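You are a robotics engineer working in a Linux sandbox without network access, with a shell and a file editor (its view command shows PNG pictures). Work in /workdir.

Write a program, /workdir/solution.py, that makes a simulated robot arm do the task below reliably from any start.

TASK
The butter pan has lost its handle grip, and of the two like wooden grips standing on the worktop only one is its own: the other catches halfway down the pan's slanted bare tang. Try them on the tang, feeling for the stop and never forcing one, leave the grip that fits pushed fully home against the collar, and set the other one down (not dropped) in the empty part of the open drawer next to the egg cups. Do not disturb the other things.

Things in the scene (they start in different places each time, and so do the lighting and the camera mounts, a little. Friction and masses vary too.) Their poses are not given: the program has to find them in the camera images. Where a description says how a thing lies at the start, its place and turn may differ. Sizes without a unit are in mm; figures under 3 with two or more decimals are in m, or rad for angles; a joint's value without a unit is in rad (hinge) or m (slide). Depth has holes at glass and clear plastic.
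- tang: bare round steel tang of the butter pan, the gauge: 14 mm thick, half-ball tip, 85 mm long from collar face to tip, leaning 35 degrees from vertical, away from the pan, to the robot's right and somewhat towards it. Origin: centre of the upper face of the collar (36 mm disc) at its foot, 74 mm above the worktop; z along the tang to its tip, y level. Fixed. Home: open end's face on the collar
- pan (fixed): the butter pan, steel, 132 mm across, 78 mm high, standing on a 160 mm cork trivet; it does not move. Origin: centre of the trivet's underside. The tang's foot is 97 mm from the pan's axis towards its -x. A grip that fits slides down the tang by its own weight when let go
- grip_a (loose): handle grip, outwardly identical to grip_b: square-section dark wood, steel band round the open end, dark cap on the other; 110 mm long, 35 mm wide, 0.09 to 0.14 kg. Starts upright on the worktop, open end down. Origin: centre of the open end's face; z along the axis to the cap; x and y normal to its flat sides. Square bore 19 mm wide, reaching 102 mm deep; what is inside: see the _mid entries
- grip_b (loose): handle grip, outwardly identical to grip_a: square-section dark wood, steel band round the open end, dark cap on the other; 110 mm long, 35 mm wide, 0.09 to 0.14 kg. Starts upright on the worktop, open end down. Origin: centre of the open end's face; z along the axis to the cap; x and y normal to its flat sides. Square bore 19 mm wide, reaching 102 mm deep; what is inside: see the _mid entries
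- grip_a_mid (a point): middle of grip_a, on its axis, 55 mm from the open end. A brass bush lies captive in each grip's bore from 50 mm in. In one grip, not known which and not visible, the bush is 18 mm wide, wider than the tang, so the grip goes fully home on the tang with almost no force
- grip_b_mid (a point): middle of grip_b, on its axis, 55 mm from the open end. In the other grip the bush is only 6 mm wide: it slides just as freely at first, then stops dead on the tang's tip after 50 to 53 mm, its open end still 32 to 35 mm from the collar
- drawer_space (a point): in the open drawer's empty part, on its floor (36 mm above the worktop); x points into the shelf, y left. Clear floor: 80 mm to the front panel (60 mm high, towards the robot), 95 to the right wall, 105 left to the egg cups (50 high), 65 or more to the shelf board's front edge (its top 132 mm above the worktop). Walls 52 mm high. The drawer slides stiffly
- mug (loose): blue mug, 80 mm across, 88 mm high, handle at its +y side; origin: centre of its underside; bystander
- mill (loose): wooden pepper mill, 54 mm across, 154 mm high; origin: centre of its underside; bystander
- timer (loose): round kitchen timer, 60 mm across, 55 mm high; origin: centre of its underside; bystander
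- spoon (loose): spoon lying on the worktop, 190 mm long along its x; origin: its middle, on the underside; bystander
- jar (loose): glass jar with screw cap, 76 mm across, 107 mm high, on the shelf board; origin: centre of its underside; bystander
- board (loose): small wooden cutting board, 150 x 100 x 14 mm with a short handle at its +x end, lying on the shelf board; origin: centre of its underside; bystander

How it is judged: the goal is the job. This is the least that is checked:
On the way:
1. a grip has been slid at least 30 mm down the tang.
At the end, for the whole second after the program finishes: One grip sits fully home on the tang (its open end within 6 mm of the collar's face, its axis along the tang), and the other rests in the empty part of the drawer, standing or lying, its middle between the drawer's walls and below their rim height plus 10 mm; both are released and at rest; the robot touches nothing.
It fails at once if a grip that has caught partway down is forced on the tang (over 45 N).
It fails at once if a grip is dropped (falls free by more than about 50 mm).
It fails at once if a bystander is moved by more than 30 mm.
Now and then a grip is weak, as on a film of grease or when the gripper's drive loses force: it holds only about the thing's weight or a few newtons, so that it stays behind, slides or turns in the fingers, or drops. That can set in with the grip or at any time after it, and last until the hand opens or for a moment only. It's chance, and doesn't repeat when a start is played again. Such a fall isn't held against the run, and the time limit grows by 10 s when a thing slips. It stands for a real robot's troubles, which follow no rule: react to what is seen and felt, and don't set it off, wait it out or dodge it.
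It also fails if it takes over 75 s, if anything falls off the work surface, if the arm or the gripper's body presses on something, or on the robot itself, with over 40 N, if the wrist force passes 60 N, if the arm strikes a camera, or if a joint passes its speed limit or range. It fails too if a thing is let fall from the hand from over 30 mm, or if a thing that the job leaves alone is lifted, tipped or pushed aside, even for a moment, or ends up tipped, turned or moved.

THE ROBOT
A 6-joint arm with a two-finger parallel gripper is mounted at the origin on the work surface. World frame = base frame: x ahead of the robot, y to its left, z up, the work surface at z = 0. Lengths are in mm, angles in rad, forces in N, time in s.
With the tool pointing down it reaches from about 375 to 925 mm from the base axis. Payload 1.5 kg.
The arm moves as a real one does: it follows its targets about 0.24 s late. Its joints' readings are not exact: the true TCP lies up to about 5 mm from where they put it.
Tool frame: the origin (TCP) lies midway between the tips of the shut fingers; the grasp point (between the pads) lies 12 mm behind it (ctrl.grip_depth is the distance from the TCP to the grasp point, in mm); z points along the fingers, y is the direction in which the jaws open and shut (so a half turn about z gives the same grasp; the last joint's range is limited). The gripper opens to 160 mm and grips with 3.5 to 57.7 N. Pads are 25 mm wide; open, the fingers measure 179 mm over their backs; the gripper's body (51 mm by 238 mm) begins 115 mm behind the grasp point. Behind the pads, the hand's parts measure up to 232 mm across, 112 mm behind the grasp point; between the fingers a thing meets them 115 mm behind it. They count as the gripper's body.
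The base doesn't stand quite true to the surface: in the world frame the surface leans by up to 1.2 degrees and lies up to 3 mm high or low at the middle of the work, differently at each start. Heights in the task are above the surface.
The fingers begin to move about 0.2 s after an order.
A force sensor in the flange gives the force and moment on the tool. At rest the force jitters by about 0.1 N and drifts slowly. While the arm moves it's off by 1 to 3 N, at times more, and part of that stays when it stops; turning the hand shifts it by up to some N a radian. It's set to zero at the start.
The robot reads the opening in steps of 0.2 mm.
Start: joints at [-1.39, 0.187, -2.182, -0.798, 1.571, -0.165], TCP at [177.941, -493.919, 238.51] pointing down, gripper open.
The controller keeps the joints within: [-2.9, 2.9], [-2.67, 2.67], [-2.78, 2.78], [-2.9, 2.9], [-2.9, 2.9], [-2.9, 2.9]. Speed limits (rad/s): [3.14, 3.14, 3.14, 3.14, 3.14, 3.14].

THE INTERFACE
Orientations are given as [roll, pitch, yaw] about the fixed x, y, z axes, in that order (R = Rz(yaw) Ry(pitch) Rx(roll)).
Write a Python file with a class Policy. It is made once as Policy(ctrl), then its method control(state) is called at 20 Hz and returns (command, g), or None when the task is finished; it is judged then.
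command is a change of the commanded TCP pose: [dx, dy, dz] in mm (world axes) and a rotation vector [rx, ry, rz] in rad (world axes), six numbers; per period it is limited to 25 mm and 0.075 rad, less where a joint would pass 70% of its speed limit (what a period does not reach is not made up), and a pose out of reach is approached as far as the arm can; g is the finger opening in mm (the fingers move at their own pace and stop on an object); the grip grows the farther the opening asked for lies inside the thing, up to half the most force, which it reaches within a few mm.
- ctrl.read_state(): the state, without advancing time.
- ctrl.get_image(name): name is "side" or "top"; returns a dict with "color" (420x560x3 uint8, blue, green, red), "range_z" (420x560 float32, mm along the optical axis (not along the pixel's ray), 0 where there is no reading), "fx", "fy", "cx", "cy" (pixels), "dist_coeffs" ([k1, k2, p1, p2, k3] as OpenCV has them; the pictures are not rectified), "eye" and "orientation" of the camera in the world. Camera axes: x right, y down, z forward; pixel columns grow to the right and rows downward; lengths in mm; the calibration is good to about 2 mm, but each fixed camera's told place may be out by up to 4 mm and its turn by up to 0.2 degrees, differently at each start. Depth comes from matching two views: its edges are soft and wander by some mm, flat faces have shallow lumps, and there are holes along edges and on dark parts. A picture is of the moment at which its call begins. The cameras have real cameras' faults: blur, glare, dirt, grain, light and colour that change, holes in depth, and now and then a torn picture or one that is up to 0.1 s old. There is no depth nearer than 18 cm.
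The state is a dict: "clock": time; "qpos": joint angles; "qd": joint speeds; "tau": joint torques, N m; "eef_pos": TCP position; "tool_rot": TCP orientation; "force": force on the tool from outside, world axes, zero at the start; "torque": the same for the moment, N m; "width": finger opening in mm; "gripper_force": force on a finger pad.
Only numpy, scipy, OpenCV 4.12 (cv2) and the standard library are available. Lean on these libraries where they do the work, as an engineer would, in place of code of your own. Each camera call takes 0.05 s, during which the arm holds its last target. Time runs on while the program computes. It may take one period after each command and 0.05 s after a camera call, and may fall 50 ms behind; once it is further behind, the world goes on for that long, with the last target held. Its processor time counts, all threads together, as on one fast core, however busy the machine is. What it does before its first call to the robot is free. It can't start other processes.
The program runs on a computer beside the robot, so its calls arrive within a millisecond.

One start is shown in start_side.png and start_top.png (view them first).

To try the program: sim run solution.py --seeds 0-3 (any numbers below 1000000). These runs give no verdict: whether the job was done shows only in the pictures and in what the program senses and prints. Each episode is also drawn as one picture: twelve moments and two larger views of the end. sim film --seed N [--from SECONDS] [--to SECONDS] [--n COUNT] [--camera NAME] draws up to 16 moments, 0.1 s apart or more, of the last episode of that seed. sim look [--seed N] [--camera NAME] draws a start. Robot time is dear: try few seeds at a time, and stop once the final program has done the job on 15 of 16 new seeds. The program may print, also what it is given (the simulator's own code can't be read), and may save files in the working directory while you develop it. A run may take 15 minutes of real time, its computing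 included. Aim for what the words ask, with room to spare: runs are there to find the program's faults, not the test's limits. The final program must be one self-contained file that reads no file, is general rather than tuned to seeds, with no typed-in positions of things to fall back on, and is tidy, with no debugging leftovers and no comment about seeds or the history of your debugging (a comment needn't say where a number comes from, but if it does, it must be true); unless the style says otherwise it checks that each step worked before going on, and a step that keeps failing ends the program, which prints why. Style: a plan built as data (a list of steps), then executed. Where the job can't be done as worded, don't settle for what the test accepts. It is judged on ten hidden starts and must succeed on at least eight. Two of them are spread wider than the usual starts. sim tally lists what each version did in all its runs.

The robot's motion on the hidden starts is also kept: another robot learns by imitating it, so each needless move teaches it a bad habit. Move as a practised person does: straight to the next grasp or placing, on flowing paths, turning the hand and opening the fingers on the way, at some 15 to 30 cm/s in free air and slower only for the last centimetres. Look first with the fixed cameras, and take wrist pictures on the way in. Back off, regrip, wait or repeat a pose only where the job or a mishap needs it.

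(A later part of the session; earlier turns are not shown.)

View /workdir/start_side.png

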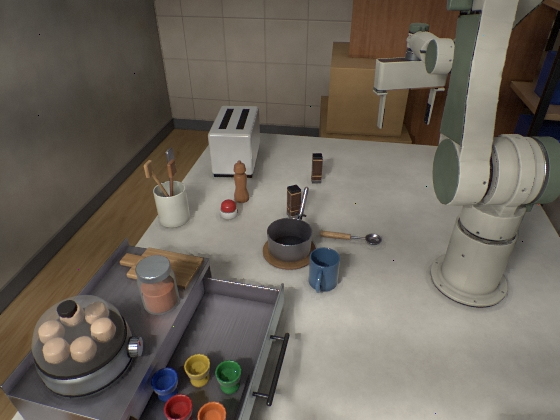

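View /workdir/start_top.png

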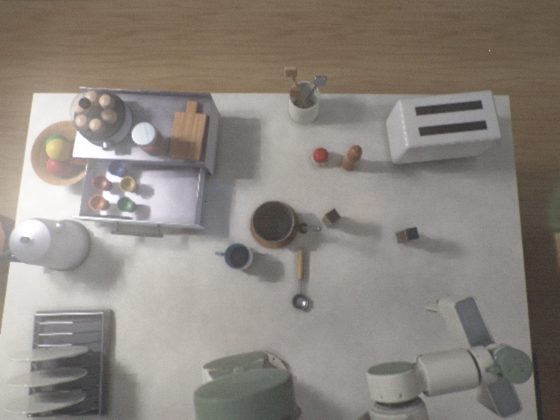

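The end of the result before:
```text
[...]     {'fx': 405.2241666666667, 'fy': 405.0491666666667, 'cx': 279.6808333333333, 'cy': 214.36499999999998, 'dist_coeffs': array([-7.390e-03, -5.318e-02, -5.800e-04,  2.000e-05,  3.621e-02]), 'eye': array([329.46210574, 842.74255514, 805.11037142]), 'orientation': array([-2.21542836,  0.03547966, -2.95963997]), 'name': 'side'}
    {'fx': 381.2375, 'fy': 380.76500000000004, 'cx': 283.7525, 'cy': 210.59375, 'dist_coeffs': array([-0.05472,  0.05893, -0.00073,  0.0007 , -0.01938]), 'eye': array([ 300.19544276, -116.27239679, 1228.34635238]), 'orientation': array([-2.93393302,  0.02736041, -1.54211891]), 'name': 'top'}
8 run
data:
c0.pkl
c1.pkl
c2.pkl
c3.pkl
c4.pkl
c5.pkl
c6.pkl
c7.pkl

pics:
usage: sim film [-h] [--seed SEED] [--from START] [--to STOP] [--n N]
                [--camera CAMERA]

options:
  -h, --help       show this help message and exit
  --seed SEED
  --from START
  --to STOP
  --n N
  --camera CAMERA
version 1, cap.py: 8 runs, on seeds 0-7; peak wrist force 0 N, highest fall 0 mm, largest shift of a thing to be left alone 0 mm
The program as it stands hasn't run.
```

```bash
cd /workdir; cat > v.py <<'E'
import pickle,cv2,numpy as np
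D=[pickle.load(open(f'data/c{k}.pkl','rb')) for k in range(8)]
for j,n in enumerate(('side','top')):
  for h in range(2):
    ims=[d['imgs'][j]['color'] for d in D[4*h:4*h+4]]
    cv2.imwrite(f'pics/{n}{h}.png',cv2.resize(np.vstack([np.hstack(ims[:2]),np.hstack(ims[2:])]),None,fx=1.5,fy=1.5,interpolation=cv2.INTER_CUBIC))
E
python3 v.py; python3 -c "import matplotlib; print(matplotlib.__version__)"
```

View /workdir/pics/side0.png

View /workdir/pics/top0.png

View /workdir/pics/side1.png

View /workdir/pics/top1.png

```text
Traceback (most recent call last):
  File "<string>", line 1, in <module>
    import matplotlib; print(matplotlib.__version__)
    ^^^^^^^^^^^^^^^^^
ModuleNotFoundError: No module named 'matplotlib'
```

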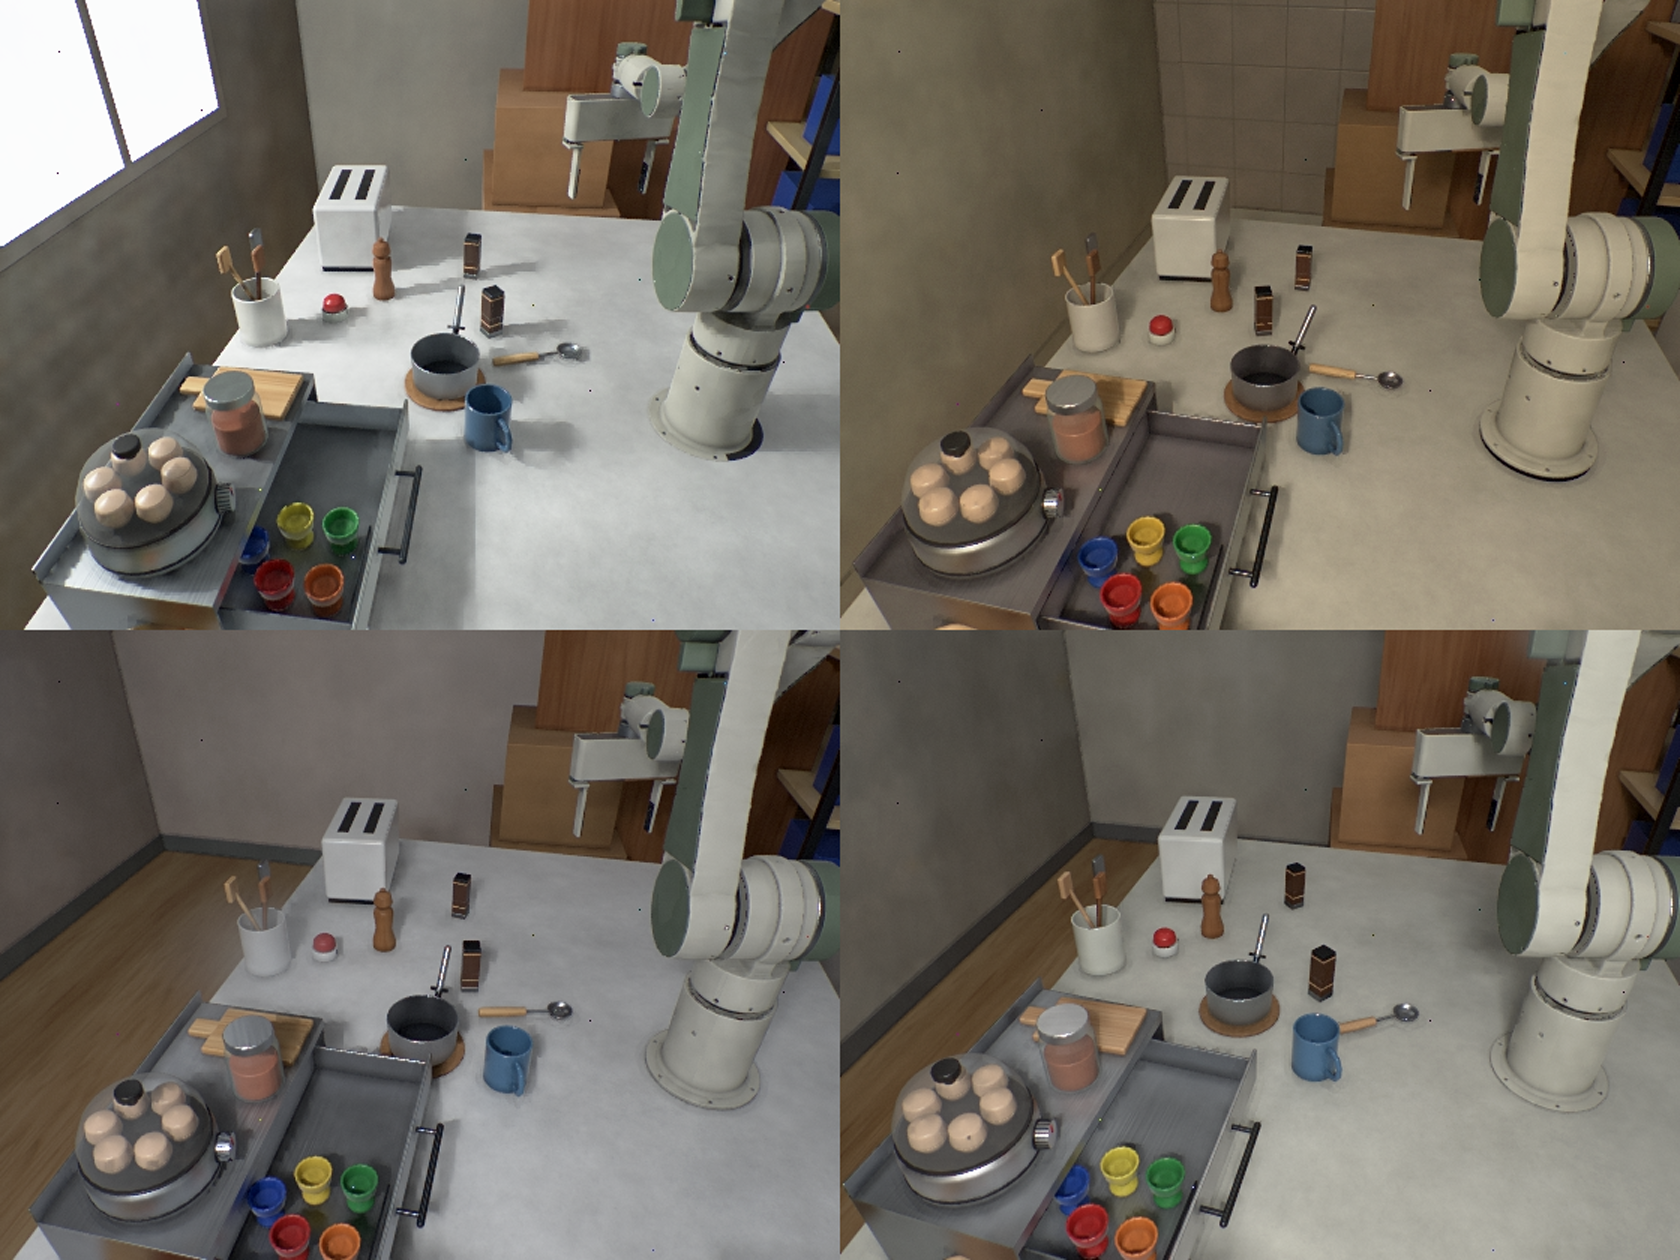

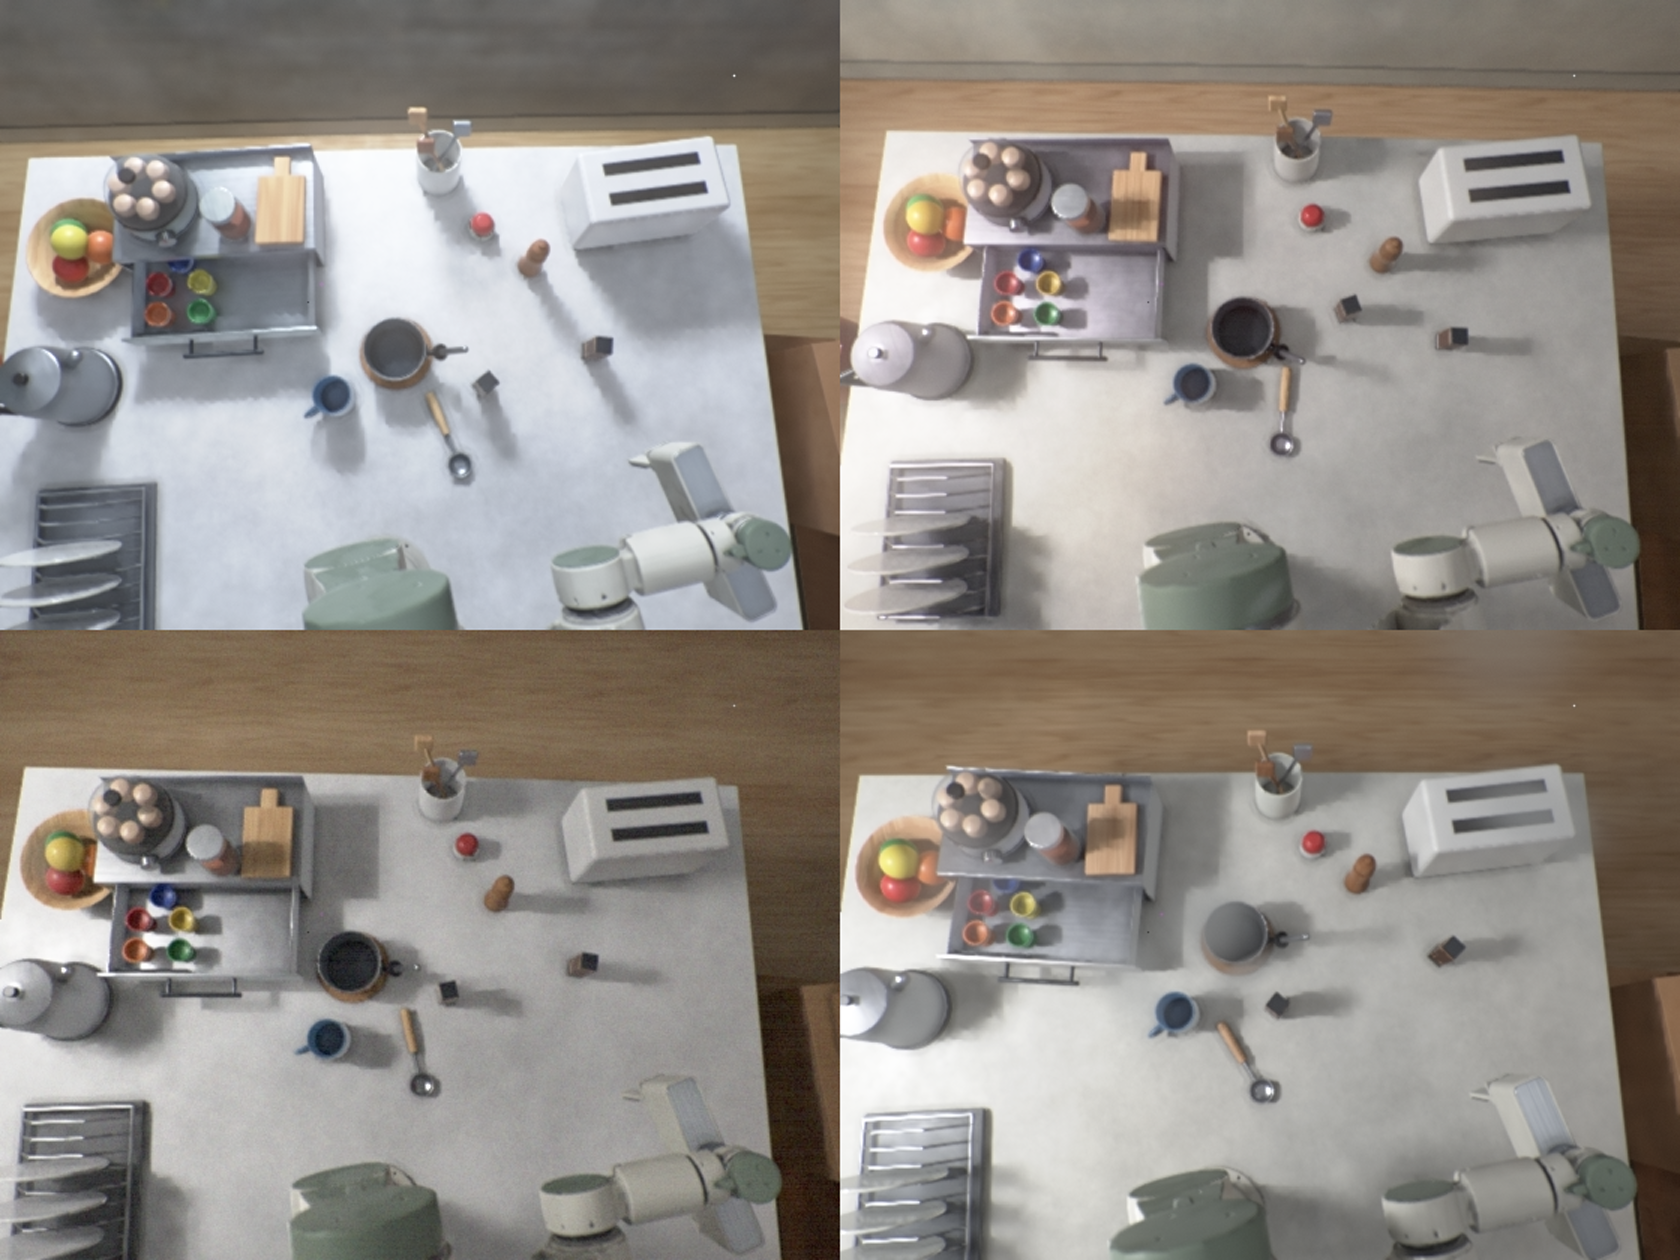

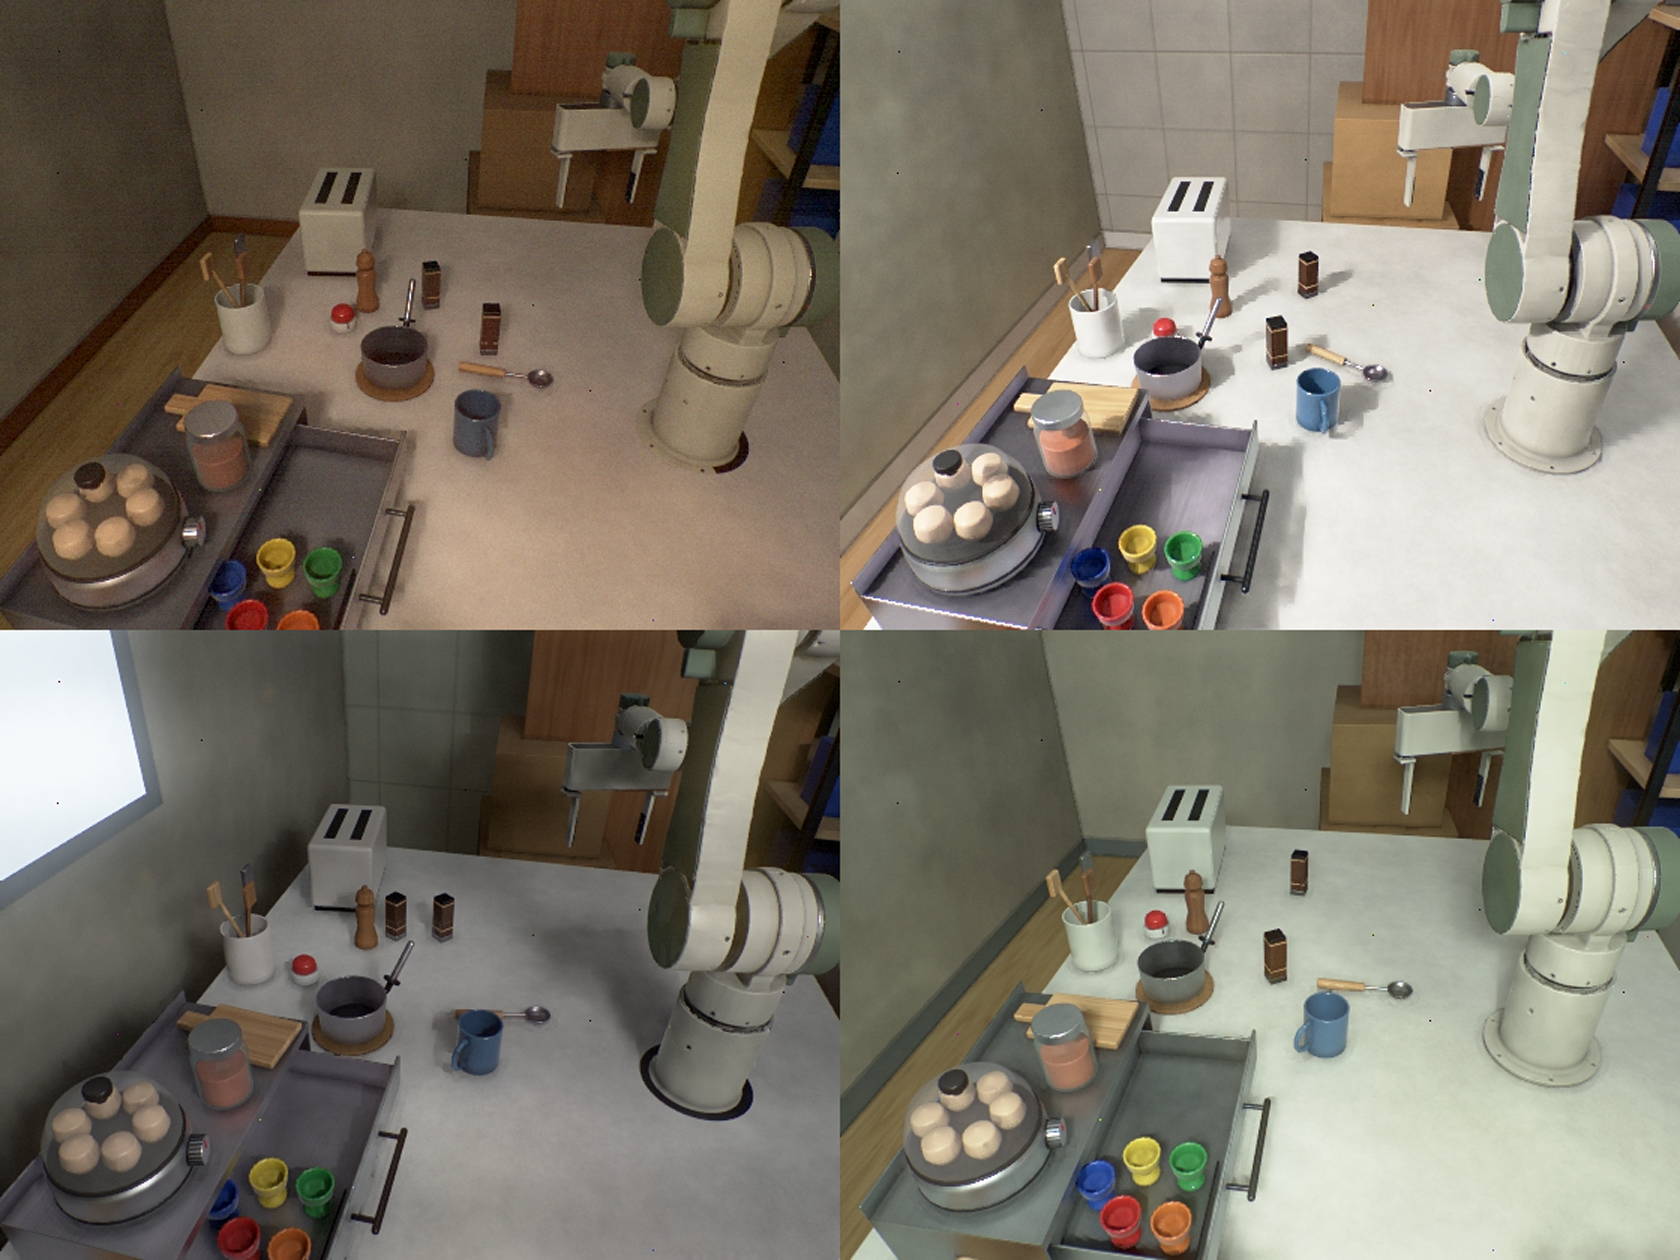

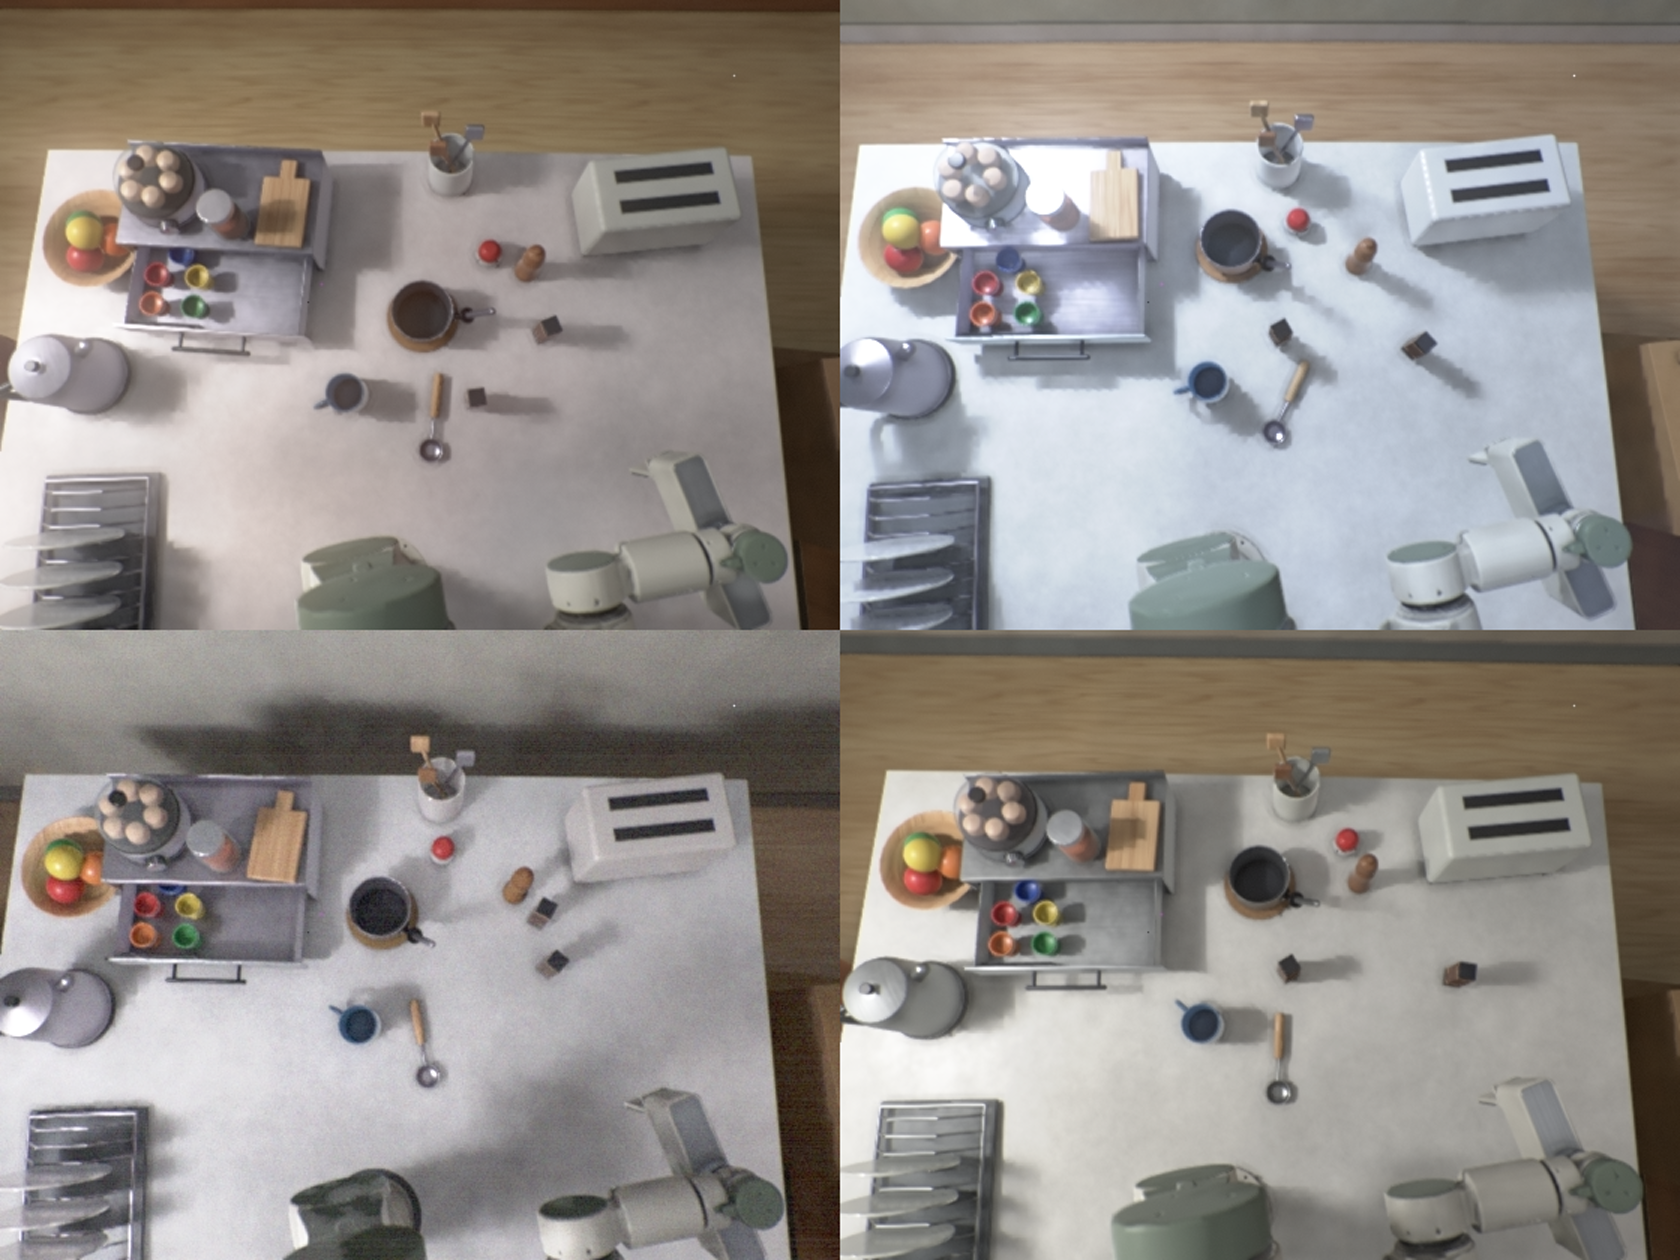

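```bash
cd /workdir; cat > lib.py <<'E'
import pickle,cv2,numpy as np
from scipy.spatial.transform import Rotation as Rot
def load(k): return pickle.load(open(f'data/c{k}.pkl','rb'))
def K(im): return np.array([[im['fx'],0,im['cx']],[0,im['fy'],im['cy']],[0,0,1]])
def cloud(im,z=None):
    u,v=np.meshgrid(np.arange(560.),np.arange(420.))
    n=cv2.undistortPoints(np.stack([u,v],-1).reshape(-1,1,2),K(im),im['dist_coeffs']).reshape(420,560,2)
    z=im['range_z'] if z is None else z
    P=np.dstack([n*z[...,None],z])@Rot.from_euler('xyz',im['orientation']).as_matrix().T+im['eye']
    return P,z>0
E
cat > v.py <<'E'
from lib import *
for j,n,box in ((0,'side',(120,130,400,350)),(1,'top',(130,100,450,320))):
  rows=[]
  for k in (0,5,6):
    d=load(k); im=d['imgs'][j]
    P,ok=cloud(im)
    h=cv2.applyColorMap(np.clip((P[...,2]+20)/190*255,0,255).astype(np.uint8),cv2.COLORMAP_TURBO); h[~ok]=0
    x0,y0,x1,y1=box
    rows.append(np.hstack([im['color'][y0:y1,x0:x1],h[y0:y1,x0:x1]]))
  cv2.imwrite(f'pics/d{n}.png',cv2.resize(np.vstack(rows),None,fx=3,fy=3,interpolation=cv2.INTER_NEAREST))
E
python3 v.py
```

View /workdir/pics/dside.png

View /workdir/pics/dtop.png

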